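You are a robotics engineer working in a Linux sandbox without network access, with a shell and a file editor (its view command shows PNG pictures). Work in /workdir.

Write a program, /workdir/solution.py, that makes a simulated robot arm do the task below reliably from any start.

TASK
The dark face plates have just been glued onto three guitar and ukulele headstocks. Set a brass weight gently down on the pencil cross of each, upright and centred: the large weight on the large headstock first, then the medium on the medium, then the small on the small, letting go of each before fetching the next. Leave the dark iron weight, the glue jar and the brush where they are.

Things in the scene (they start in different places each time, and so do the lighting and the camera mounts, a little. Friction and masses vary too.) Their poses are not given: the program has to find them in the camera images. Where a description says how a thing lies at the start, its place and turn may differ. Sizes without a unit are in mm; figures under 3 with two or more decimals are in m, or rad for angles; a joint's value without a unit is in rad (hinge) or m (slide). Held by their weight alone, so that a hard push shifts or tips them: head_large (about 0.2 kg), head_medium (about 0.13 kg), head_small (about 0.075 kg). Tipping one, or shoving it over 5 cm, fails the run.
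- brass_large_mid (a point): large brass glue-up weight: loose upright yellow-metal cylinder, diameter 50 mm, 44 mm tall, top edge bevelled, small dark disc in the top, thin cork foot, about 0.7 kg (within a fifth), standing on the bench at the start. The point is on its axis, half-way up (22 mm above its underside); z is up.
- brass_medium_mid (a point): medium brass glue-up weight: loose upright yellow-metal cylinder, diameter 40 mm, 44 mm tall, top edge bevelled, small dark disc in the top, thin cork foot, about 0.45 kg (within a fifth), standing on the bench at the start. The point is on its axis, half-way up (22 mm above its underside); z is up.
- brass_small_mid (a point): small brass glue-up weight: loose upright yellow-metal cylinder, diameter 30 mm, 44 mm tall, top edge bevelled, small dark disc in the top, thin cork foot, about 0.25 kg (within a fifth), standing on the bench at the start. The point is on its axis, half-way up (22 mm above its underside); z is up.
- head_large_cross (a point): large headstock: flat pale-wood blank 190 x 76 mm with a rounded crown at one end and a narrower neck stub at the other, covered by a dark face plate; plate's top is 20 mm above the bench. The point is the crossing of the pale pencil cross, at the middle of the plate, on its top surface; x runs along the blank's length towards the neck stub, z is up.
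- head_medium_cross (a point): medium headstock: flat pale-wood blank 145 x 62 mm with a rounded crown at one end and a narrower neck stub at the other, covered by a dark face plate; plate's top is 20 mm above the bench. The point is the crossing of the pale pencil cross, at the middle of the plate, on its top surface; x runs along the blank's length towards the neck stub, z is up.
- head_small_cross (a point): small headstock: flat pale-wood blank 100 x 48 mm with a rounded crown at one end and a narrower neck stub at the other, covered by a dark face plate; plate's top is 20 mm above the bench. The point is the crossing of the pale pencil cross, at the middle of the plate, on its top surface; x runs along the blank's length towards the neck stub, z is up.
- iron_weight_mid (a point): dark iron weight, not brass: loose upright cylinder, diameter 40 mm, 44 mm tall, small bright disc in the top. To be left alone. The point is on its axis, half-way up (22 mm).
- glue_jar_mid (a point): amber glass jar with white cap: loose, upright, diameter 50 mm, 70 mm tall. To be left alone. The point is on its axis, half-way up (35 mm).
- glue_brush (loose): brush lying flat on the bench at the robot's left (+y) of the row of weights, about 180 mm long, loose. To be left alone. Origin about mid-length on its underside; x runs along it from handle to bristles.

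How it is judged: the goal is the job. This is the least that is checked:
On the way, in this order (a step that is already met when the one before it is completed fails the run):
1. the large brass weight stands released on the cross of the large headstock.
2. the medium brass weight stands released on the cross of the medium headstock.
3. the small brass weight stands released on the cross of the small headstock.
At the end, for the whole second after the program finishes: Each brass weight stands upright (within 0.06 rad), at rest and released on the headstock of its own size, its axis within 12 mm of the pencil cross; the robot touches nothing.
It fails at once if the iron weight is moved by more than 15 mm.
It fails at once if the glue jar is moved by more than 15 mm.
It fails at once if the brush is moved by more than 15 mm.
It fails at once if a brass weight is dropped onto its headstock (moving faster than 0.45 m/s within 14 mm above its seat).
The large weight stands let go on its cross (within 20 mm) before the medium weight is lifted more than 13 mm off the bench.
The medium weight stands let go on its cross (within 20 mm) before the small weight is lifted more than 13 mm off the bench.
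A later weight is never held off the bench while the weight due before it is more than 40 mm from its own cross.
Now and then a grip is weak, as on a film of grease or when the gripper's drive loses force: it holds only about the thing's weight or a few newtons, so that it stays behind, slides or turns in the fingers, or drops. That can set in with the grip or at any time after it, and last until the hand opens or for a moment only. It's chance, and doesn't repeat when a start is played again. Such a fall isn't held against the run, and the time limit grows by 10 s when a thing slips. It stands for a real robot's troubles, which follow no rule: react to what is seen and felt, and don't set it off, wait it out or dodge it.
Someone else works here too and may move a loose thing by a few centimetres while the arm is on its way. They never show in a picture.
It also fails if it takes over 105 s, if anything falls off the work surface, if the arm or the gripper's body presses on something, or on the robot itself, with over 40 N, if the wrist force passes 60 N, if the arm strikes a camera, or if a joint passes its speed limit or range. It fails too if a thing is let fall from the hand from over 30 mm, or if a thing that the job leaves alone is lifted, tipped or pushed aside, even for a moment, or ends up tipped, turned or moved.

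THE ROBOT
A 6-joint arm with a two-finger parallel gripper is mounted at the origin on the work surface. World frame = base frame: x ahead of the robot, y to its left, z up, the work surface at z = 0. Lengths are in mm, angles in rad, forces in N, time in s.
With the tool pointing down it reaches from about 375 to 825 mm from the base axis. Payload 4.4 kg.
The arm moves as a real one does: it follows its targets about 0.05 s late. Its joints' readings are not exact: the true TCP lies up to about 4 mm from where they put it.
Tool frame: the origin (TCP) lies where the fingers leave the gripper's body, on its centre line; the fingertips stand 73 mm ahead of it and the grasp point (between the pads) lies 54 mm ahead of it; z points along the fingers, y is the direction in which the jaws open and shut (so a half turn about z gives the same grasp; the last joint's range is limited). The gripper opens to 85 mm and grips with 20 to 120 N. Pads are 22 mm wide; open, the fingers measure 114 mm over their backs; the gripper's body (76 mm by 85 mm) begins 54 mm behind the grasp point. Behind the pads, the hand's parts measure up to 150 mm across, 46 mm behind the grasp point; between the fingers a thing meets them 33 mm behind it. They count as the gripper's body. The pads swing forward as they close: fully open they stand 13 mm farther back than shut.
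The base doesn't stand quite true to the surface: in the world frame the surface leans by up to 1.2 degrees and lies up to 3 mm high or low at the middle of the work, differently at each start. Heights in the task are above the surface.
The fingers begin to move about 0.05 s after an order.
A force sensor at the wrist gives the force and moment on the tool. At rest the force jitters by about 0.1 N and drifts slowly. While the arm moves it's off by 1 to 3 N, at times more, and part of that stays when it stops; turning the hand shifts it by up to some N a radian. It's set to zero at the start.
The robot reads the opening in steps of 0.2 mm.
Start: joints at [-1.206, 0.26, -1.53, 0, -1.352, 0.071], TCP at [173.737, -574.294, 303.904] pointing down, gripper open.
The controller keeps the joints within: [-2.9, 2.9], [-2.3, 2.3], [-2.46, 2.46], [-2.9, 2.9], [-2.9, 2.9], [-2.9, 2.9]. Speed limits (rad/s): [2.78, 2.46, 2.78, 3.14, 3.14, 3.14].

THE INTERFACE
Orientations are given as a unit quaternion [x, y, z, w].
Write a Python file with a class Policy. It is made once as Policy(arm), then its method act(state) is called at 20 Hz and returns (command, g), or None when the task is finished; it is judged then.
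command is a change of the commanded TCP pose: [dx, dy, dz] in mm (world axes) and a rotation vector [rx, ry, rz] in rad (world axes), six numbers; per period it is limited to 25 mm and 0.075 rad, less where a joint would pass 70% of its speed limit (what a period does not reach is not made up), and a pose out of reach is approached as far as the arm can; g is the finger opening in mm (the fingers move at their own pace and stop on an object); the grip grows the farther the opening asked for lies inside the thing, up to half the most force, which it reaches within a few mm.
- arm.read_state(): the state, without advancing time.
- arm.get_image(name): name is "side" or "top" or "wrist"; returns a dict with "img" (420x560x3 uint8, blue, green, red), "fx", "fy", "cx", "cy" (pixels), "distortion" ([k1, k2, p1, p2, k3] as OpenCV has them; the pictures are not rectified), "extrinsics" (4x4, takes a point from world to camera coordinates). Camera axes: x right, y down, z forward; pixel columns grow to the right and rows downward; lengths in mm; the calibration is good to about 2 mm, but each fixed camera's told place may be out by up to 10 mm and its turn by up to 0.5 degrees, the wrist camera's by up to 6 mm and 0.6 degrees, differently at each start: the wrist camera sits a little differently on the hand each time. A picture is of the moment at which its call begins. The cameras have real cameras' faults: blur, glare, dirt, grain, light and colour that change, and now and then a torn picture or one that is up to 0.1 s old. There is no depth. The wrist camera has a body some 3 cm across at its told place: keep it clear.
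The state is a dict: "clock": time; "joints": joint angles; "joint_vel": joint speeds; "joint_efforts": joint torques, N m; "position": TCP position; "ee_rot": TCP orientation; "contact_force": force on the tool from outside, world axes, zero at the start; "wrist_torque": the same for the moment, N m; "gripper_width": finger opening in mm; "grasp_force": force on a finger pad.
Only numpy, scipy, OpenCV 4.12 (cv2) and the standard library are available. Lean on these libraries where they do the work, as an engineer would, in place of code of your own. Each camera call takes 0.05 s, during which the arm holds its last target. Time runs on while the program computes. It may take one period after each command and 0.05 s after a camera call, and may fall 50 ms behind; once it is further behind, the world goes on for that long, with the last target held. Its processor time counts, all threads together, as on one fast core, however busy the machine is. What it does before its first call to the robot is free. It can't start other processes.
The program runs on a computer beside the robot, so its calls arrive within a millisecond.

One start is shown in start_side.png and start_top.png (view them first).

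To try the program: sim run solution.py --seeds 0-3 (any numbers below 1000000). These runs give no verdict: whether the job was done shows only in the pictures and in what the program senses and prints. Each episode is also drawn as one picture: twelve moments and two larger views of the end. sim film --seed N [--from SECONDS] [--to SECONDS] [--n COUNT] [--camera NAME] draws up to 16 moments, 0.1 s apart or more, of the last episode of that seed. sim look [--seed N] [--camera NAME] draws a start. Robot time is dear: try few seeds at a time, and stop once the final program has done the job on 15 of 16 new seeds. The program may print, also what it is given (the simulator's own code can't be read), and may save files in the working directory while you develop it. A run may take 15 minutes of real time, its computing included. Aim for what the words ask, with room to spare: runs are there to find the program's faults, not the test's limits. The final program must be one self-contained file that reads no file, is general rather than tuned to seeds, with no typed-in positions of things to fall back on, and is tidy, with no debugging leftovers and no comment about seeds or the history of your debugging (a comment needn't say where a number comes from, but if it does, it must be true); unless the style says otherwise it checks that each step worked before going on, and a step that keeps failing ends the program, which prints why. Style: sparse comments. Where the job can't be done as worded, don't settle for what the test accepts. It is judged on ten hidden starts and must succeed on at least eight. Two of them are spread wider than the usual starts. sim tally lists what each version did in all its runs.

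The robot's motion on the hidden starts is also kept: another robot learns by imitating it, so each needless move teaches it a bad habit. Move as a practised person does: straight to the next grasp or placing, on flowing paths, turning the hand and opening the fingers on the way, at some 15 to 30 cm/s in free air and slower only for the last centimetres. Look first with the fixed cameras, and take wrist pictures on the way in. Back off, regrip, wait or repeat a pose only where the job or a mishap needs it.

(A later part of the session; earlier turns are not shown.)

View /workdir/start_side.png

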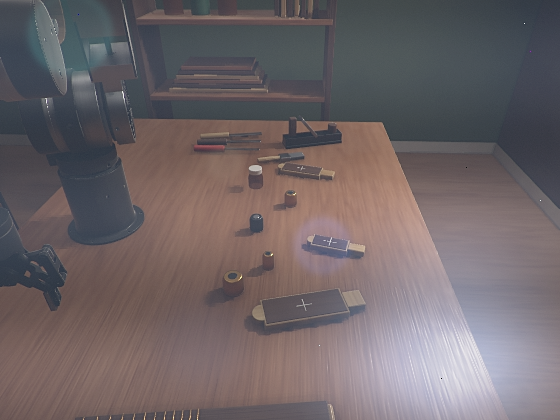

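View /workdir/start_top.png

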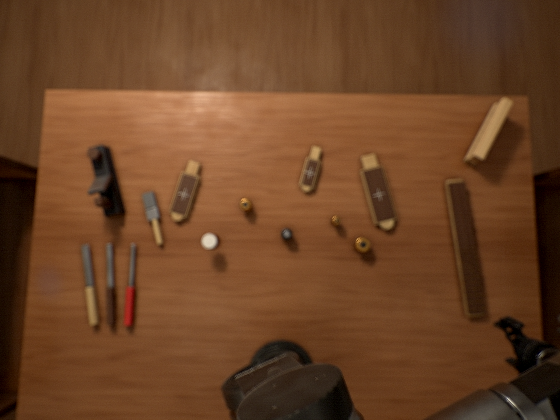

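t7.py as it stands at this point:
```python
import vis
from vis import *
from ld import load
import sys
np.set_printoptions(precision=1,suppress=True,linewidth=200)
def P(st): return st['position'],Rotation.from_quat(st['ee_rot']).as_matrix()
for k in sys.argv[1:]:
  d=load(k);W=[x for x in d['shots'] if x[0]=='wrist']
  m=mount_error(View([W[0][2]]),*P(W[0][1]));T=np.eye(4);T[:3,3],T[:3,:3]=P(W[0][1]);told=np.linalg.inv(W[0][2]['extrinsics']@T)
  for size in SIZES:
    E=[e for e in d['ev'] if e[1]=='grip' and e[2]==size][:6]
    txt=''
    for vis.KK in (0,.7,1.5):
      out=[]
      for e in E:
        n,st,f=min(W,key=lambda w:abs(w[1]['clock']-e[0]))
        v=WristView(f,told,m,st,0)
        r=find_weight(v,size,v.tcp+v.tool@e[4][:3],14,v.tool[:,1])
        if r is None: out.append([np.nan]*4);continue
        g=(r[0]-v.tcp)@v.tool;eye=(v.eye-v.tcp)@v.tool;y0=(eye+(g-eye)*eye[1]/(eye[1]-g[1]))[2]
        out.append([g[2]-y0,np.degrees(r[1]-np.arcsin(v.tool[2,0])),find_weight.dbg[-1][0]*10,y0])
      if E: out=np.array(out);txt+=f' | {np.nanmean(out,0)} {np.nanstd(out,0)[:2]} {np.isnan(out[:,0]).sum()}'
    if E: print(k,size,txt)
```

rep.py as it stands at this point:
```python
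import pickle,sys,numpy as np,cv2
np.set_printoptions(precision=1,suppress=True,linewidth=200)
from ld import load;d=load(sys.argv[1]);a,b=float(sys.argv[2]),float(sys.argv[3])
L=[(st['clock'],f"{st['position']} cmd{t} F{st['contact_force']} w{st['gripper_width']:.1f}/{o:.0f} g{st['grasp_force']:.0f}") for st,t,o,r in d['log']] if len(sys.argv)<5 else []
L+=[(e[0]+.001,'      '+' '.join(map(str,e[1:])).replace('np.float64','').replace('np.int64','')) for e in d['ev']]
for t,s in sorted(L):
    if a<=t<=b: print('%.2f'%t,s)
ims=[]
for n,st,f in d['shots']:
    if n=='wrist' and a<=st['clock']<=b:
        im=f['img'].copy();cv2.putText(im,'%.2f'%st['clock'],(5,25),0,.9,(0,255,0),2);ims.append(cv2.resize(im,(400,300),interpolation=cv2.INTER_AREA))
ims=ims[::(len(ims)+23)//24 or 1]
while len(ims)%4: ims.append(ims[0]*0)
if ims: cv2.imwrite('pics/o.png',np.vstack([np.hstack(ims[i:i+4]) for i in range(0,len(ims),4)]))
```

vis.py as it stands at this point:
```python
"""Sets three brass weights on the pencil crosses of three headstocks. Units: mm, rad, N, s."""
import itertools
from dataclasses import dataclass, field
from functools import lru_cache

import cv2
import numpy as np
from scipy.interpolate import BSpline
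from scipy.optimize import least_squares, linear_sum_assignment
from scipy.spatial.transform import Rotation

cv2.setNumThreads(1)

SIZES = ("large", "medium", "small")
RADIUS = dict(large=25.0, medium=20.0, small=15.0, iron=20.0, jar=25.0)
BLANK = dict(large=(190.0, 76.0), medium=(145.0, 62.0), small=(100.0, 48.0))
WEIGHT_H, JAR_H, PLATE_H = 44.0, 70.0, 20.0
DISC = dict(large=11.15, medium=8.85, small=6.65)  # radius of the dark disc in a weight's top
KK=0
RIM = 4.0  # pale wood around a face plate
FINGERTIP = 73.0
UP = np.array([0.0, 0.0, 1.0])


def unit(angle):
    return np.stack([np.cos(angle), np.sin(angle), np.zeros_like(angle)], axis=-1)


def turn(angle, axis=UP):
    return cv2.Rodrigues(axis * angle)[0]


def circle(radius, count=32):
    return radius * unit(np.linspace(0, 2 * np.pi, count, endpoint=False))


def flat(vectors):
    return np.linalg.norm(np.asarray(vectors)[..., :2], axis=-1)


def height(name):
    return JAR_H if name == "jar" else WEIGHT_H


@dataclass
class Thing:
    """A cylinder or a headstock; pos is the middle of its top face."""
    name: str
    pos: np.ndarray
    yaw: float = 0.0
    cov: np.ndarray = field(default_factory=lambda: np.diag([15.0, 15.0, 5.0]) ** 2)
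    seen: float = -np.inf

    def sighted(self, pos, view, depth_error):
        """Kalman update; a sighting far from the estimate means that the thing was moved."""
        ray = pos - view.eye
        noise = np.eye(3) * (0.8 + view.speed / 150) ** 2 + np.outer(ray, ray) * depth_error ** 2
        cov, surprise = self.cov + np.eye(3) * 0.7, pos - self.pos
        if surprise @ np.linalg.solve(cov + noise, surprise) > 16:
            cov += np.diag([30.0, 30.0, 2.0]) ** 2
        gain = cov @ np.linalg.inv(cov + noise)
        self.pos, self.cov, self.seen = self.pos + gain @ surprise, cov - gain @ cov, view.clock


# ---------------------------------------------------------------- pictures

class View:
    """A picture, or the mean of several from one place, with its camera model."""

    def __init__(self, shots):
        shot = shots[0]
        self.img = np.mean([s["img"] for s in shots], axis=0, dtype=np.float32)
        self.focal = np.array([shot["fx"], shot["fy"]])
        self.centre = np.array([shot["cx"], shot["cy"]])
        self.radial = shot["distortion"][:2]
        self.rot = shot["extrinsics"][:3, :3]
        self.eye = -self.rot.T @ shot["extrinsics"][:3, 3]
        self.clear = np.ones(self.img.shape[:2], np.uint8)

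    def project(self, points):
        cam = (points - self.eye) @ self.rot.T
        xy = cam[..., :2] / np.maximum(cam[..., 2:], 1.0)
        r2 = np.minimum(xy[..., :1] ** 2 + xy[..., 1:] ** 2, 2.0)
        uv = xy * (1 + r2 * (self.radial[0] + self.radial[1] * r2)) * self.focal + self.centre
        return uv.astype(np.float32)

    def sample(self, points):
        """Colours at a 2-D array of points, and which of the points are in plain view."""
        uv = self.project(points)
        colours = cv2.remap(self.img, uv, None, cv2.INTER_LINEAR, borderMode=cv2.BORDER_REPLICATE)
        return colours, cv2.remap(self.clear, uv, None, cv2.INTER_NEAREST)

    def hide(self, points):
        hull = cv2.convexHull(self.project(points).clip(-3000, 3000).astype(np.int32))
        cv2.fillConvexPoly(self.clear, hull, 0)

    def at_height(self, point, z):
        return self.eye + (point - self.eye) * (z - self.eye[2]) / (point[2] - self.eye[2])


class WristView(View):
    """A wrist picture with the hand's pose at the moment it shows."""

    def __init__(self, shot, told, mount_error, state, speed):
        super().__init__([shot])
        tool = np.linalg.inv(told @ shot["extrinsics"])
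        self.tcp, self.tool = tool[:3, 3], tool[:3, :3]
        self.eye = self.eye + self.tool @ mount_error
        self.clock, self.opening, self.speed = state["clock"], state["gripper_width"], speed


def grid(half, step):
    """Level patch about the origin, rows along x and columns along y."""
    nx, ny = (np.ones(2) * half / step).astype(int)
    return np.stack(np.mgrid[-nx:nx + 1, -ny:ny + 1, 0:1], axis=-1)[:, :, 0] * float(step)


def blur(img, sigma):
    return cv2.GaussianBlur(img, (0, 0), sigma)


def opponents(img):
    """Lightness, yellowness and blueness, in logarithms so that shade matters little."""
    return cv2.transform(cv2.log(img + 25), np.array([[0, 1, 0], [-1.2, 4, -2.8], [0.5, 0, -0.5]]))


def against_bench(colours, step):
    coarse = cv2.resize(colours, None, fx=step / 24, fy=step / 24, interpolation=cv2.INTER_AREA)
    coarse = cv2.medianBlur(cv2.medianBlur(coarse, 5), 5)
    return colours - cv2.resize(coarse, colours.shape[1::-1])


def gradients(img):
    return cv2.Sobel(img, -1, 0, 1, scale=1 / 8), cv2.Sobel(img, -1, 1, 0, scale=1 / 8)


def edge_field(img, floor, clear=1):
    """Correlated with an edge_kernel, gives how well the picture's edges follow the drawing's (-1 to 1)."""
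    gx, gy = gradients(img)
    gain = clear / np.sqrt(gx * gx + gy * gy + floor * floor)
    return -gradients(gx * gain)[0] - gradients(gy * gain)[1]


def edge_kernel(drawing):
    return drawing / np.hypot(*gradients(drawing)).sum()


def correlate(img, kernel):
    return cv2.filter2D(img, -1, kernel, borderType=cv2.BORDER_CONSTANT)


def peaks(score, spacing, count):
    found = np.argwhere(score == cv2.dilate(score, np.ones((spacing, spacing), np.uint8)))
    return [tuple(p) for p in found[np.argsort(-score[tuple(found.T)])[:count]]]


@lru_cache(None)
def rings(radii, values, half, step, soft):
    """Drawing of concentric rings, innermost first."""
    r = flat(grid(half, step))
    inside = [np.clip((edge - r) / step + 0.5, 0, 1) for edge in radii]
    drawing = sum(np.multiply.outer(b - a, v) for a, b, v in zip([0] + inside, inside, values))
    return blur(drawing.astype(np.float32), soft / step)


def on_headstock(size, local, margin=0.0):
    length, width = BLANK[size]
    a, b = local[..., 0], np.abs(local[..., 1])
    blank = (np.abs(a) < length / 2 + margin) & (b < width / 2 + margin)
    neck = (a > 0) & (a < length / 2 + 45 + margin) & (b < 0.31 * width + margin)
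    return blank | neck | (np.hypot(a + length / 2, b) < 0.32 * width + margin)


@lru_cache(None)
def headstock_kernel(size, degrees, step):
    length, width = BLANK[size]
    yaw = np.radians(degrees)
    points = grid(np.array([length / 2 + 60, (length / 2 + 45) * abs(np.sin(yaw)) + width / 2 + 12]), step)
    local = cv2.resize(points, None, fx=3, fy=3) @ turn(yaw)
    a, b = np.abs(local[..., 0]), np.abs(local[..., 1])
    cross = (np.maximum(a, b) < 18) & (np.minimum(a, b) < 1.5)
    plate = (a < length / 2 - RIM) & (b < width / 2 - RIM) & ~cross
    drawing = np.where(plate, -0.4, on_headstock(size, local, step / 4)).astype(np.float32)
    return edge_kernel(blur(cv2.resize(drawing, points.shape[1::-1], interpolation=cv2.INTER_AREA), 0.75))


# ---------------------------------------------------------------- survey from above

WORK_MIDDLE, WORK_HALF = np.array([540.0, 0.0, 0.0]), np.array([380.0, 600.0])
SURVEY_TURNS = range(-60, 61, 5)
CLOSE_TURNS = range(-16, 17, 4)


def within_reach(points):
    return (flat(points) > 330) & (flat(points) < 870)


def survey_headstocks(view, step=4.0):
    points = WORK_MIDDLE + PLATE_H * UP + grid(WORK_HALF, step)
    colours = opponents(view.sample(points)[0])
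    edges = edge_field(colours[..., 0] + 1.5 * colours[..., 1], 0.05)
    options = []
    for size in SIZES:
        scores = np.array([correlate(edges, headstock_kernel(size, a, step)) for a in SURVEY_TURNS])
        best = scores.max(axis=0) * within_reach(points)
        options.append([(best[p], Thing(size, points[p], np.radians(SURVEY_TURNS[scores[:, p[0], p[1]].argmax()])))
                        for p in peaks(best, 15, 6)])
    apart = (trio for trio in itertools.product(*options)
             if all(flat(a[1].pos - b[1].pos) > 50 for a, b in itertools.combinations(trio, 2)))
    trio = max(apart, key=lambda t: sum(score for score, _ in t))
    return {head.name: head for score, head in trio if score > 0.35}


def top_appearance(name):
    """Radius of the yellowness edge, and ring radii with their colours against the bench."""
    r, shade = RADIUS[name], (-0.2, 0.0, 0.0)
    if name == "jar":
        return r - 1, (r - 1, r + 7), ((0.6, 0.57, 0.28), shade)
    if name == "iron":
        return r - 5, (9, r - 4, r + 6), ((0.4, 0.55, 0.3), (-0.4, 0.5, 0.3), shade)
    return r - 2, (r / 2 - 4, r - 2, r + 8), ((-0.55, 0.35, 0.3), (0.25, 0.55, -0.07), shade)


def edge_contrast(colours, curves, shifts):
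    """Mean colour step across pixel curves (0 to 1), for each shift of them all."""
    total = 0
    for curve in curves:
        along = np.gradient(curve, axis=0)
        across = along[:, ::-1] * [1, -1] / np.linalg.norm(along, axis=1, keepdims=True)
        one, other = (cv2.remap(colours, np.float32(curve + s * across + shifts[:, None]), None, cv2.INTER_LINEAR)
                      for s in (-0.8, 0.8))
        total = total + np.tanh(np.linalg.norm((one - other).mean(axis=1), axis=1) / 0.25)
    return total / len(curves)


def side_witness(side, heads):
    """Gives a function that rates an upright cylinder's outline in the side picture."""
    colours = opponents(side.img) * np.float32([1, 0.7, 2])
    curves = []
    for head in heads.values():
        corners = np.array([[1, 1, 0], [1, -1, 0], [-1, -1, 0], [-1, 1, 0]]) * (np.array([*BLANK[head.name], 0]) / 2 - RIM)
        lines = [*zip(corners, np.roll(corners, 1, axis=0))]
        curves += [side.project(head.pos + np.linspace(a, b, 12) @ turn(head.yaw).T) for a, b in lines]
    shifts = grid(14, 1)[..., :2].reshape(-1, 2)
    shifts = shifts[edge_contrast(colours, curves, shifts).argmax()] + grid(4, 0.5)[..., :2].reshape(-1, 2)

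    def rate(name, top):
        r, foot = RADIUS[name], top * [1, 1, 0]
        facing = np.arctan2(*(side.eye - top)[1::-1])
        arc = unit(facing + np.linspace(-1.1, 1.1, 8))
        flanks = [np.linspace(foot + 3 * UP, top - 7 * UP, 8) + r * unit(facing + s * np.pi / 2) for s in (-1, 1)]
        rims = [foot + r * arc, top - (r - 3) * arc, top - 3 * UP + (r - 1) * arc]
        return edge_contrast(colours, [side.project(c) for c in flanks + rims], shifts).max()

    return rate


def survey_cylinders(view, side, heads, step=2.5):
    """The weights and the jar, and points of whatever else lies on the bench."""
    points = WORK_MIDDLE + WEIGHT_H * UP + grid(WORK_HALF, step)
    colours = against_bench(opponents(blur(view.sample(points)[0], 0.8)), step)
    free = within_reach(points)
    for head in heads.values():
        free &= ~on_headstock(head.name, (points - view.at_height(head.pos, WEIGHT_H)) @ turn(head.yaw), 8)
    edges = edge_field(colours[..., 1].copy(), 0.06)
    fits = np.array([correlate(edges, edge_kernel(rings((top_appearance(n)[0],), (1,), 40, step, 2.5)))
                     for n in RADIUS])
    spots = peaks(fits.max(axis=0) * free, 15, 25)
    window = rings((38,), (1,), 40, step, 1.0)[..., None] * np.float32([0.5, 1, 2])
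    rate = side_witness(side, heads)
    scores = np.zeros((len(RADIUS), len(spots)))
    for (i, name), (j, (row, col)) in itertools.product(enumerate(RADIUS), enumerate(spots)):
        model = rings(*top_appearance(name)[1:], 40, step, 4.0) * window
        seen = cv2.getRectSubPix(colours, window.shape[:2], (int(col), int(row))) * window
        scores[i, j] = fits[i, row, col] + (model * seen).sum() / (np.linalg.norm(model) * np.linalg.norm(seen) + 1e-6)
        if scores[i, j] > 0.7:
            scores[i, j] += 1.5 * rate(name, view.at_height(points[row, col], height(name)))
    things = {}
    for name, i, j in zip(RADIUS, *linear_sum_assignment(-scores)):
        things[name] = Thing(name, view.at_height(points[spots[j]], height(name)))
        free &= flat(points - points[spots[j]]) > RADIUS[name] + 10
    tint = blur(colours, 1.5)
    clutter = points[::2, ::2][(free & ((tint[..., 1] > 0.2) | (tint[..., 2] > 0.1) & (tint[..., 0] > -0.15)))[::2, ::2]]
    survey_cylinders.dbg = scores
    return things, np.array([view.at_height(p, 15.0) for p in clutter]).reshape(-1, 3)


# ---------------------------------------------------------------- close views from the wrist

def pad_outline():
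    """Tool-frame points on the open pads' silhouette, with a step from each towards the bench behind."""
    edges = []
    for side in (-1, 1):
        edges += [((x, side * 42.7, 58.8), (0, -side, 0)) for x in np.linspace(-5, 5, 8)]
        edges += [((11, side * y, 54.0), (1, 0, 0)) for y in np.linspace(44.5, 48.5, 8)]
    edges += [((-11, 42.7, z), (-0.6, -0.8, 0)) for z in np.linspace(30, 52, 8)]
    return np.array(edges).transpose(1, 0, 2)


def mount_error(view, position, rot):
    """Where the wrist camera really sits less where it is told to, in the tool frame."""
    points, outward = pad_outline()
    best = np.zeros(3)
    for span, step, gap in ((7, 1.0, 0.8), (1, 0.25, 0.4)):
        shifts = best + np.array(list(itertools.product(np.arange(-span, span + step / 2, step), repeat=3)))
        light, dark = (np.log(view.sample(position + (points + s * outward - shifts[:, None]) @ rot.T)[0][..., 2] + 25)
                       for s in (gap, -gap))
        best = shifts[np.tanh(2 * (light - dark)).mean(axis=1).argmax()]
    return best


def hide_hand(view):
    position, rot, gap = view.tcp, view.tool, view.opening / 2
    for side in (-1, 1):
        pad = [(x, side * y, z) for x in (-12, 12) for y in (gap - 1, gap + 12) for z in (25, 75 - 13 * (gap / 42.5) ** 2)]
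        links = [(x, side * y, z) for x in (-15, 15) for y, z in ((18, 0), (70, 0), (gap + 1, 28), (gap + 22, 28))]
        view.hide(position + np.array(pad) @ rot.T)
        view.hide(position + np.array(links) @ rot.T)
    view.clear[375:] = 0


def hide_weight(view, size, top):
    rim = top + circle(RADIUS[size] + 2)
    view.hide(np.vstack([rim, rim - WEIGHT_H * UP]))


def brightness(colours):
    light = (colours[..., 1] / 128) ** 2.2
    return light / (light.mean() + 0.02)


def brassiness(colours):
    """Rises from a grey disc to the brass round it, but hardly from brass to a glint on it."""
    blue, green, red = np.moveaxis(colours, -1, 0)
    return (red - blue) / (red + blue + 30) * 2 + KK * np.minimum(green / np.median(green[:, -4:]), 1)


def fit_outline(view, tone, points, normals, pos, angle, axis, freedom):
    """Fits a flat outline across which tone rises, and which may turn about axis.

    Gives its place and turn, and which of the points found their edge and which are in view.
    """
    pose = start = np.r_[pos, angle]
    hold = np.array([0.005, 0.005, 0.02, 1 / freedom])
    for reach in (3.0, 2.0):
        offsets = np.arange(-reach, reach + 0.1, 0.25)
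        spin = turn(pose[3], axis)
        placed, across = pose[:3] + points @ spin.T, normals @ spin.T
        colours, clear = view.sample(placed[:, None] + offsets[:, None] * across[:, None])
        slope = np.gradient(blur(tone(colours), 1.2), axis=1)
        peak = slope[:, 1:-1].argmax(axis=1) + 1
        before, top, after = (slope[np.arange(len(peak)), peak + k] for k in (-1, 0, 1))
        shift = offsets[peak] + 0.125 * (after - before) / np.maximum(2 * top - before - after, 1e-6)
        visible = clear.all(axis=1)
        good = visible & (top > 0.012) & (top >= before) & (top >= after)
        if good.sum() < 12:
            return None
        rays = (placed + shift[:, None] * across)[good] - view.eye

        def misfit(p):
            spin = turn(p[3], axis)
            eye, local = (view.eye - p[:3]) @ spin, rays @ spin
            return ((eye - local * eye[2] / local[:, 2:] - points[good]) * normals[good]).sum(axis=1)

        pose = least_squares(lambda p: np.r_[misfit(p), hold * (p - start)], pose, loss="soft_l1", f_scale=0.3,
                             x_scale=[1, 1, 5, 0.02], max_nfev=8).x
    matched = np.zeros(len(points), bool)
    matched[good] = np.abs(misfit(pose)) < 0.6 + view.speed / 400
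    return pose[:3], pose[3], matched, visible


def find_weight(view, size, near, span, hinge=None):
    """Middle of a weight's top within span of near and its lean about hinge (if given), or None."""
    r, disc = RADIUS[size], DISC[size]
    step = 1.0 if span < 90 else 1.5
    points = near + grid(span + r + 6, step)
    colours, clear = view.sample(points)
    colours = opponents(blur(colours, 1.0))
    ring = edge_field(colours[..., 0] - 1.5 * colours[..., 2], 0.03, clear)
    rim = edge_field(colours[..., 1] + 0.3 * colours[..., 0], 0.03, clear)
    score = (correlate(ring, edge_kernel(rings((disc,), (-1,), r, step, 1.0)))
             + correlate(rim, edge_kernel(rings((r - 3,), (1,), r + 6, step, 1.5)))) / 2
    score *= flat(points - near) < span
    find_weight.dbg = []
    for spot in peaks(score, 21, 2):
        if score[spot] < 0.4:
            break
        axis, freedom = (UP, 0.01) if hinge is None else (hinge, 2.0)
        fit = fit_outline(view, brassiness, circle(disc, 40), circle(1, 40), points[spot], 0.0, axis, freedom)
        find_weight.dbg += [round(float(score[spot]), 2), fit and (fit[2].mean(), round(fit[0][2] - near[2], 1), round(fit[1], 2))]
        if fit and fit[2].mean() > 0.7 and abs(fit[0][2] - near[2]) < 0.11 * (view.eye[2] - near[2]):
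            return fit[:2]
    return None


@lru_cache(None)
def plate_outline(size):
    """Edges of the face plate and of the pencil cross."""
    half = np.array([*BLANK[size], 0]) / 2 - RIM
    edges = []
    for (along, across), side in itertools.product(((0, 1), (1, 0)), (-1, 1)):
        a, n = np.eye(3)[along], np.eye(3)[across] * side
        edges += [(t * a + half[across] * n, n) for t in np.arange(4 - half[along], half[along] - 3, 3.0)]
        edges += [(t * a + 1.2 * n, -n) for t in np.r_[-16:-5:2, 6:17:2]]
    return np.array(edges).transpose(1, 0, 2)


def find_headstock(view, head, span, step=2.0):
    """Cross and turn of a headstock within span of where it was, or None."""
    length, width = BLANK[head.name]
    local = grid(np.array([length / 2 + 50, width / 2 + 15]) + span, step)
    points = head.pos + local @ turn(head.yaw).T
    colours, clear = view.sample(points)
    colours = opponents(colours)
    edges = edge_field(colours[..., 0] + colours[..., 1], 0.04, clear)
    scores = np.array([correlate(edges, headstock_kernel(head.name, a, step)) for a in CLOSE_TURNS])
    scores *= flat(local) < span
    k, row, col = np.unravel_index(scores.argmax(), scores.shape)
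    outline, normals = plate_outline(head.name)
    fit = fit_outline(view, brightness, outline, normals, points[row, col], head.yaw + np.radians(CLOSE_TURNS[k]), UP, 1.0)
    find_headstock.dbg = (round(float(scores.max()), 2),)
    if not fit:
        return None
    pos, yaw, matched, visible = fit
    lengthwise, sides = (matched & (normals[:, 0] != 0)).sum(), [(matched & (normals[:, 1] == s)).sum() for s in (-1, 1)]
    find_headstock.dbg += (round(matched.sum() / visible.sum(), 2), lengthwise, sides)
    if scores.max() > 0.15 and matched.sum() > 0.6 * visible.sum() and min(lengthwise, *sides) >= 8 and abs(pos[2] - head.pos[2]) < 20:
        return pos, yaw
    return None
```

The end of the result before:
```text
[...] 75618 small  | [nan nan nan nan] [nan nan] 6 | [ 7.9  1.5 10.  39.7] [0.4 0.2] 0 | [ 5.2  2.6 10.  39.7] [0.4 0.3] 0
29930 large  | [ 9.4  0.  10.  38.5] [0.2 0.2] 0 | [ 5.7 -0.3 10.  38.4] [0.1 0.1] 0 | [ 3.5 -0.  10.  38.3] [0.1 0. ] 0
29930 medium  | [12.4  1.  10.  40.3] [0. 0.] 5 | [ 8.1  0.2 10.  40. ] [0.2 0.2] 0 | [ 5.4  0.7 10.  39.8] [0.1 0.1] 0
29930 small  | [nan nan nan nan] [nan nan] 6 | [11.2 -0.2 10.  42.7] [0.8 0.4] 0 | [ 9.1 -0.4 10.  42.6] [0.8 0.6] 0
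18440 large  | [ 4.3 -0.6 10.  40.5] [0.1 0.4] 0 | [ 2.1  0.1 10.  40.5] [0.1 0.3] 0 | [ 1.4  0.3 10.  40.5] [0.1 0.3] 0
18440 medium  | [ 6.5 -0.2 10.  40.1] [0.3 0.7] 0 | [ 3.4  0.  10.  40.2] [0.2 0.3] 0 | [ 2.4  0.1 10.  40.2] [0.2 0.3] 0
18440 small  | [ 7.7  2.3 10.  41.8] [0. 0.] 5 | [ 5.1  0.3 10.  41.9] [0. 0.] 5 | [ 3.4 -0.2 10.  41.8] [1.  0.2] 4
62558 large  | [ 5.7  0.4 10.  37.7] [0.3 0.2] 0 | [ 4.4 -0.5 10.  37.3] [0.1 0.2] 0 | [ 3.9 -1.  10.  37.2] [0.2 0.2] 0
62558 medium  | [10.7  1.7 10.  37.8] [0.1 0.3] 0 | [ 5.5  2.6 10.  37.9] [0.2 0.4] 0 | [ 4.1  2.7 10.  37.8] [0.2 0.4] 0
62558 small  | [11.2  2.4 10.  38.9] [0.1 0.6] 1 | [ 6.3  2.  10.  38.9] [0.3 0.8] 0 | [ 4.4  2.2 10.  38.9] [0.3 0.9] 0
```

```bash
cd /workdir; sed -i 's/KK \* np.minimum(green \/ np.median(green\[:, -4:\]), 1)/KK * np.minimum(green \/ np.median(green[:, -4:]), 1) ** 2/' vis.py; sed -i 's/(0,.7,1.5)/(1.5,3)/' t7.py;python3 t7.py 61847 42951 62858 1261 75618 29930 18440 62558 2>/dev/null; python3 rep.py 18440 12.4 16 x
```

View /workdir/pics/o.png

```text
61847 large  | [ 2.5  0.8 10.  37.2] [0.5 0.3] 0 | [ 2.1  0.8  9.9 37.2] [0.5 0.3] 0
61847 medium  | [ 3.2  1.5 10.  37. ] [0.1 0.5] 0 | [ 2.8  1.5 10.  37. ] [0.1 0.5] 0
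61847 small  | [ 3.   0.3 10.  38.3] [0.2 0.3] 0 | [ 2.4  0.4 10.  38.3] [0.2 0.2] 0
42951 large  | [-0.1 -0.  10.  40.2] [0.2 0.3] 0 | [-0.4 -0.  10.  40.1] [0.3 0.3] 0
42951 medium  | [ 1.5  0.3  9.9 41.7] [0.2 0.5] 0 | [ 1.2  0.6 10.  41.7] [0.2 0.8] 0
42951 small  | [ 0.7  2.5 10.  42.8] [1.5 1.2] 0 | [ 0.2  2.7 10.  42.7] [1.5 1. ] 0
62858 large  | [ 0.3  1.3 10.  40.4] [0.2 0.2] 0 | [ 0.   1.4 10.  40.4] [0.2 0.2] 0
62858 medium  | [ 0.9 -0.2 10.  39. ] [0.1 0.3] 0 | [ 0.5 -0.2 10.  39. ] [0.1 0.3] 0
62858 small  | [ 0.4  0.6 10.  37.5] [0.2 0.2] 0 | [ 0.   0.7 10.  37.4] [0.1 0.2] 0
1261 large  | [ 3.5  2.2 10.  37.9] [0.3 0.5] 0 | [ 3.2  2.2 10.  37.8] [0.3 0.5] 0
1261 medium  | [ 4.2  2.6 10.  39.2] [0.4 0.2] 0 | [ 3.9  2.6 10.  39.2] [0.4 0.2] 0
1261 small  | [ 3.5  1.8 10.  38.4] [0.4 0.5] 0 | [ 3.   2.1 10.  38.4] [0.4 0.5] 0
75618 large  | [ 1.4 -0.5 10.  37.4] [0.4 1.3] 0 | [ 1.2 -0.8 10.  37.4] [0.6 1.6] 0
75618 medium  | [ 4.2 -0.2 10.  38.4] [0.4 0.3] 0 | [ 2.9  0.  10.  38.5] [0.6 0.2] 0
75618 small  | [ 2.9  2.9 10.  39.7] [0.4 0.6] 0 | [ 2.1  3.4 10.  39.8] [0.4 0.7] 0
29930 large  | [ 1.8 -0.2 10.  38.2] [0.3 0.1] 0 | [ 1.4 -0.2 10.  38.2] [0.3 0. ] 0
29930 medium  | [ 3.5  0.6 10.  39.6] [0.3 0.2] 0 | [ 2.5  0.7 10.  39.7] [0.1 0.3] 0
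29930 small  | [ 7.4 -1.3 10.  42.6] [0.7 0.5] 0 | [ 6.3 -0.8 10.  42.7] [0.5 0.4] 0
18440 large  | [ 0.4  0.6 10.  40.5] [0.1 0.4] 0 | [ 0.1  0.7 10.  40.5] [0.1 0.5] 0
18440 medium  | [ 1.1  0.2 10.  40.3] [0.3 0.3] 0 | [ 0.7  0.2 10.  40.4] [0.3 0.3] 0
18440 small  | [ 2.3  0.1 10.  41.9] [1.1 1. ] 3 | [ 2.   0.  10.  41.9] [1.3 1.3] 3
62558 large  | [ 3.  -1.3 10.  37.2] [0.2 0.2] 0 | [ 2.7 -1.8 10.  37.2] [0.2 0.2] 0
62558 medium  | [ 2.5  2.8 10.  37.8] [0.3 0.6] 0 | [ 2.1  2.8 10.  37.8] [0.3 0.5] 0
62558 small  | [ 2.3  2.6 10.  39. ] [0.4 1.3] 0 | [ 1.7  2.9 10.  39. ] [0.5 1.3] 0
12.41       wt small True [436.  234.1  45.3] [0.81, ((1.0), (-4.9), (0.0))]
12.61       wt small True [436.5 233.5  46.3] [0.82, ((1.0), (6.8), (-0.0))]
12.81       wt small True [437.  233.3  47.4] [0.81, ((0.95), (8.8), (-0.0))]
13.01       wt small True [438.  233.8  50.1] [0.78, ((0.8), (13.7), (0.0))]
13.21       wt small True [440.1 235.2  54.2] [0.73, ((0.825), (6.5), (0.0))]
13.91       grip small True [ 5.7 -2.7 33.1  8.9] [0.56, ((0.775), (10.1), (0.14))]
13.91       head small False [580.2 275.   20.9] (0.08, (0.74), (10), [(3), (1)])
14.11       grip small True [ 5.7 -2.7 33.1  8.9] []
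14.11       head small False [580.2 275.   20.9] (0.16, (1.0), (11), [(3), (2)])
14.31       grip small True [ 5.7 -2.7 33.1  8.9] []
14.31       head small True [582.3 273.8  22.8] (0.41, (0.83), (19), [(29), (29)])
14.51       grip small True [ 5.7 -2.7 33.1  8.9] []
14.51       head small True [583.  273.4  23.4] (0.45, (0.82), (15), [(38), (41)])
14.71       grip small True [ 5.7 -2.7 33.1  8.9] []
14.71       head small True [583.4 273.1  24.3] (0.31, (0.89), (11), [(20), (26)])
14.91       grip small True [-0.2  0.2 42.9  3.2] [0.54, ((0.775), (9.8), (-0.1))]
14.91       head small True [583.4 273.1  24.6] (0.34, (0.91), (12), [(18), (23)])
15.86       head small False [583.4 273.1  24.6] (0.22, (0.83), (5), [(12), (12)])
15.86       wt small True [586.2 274.9  72.5] [0.64, ((0.775), (5.6), (-0.0))]
```

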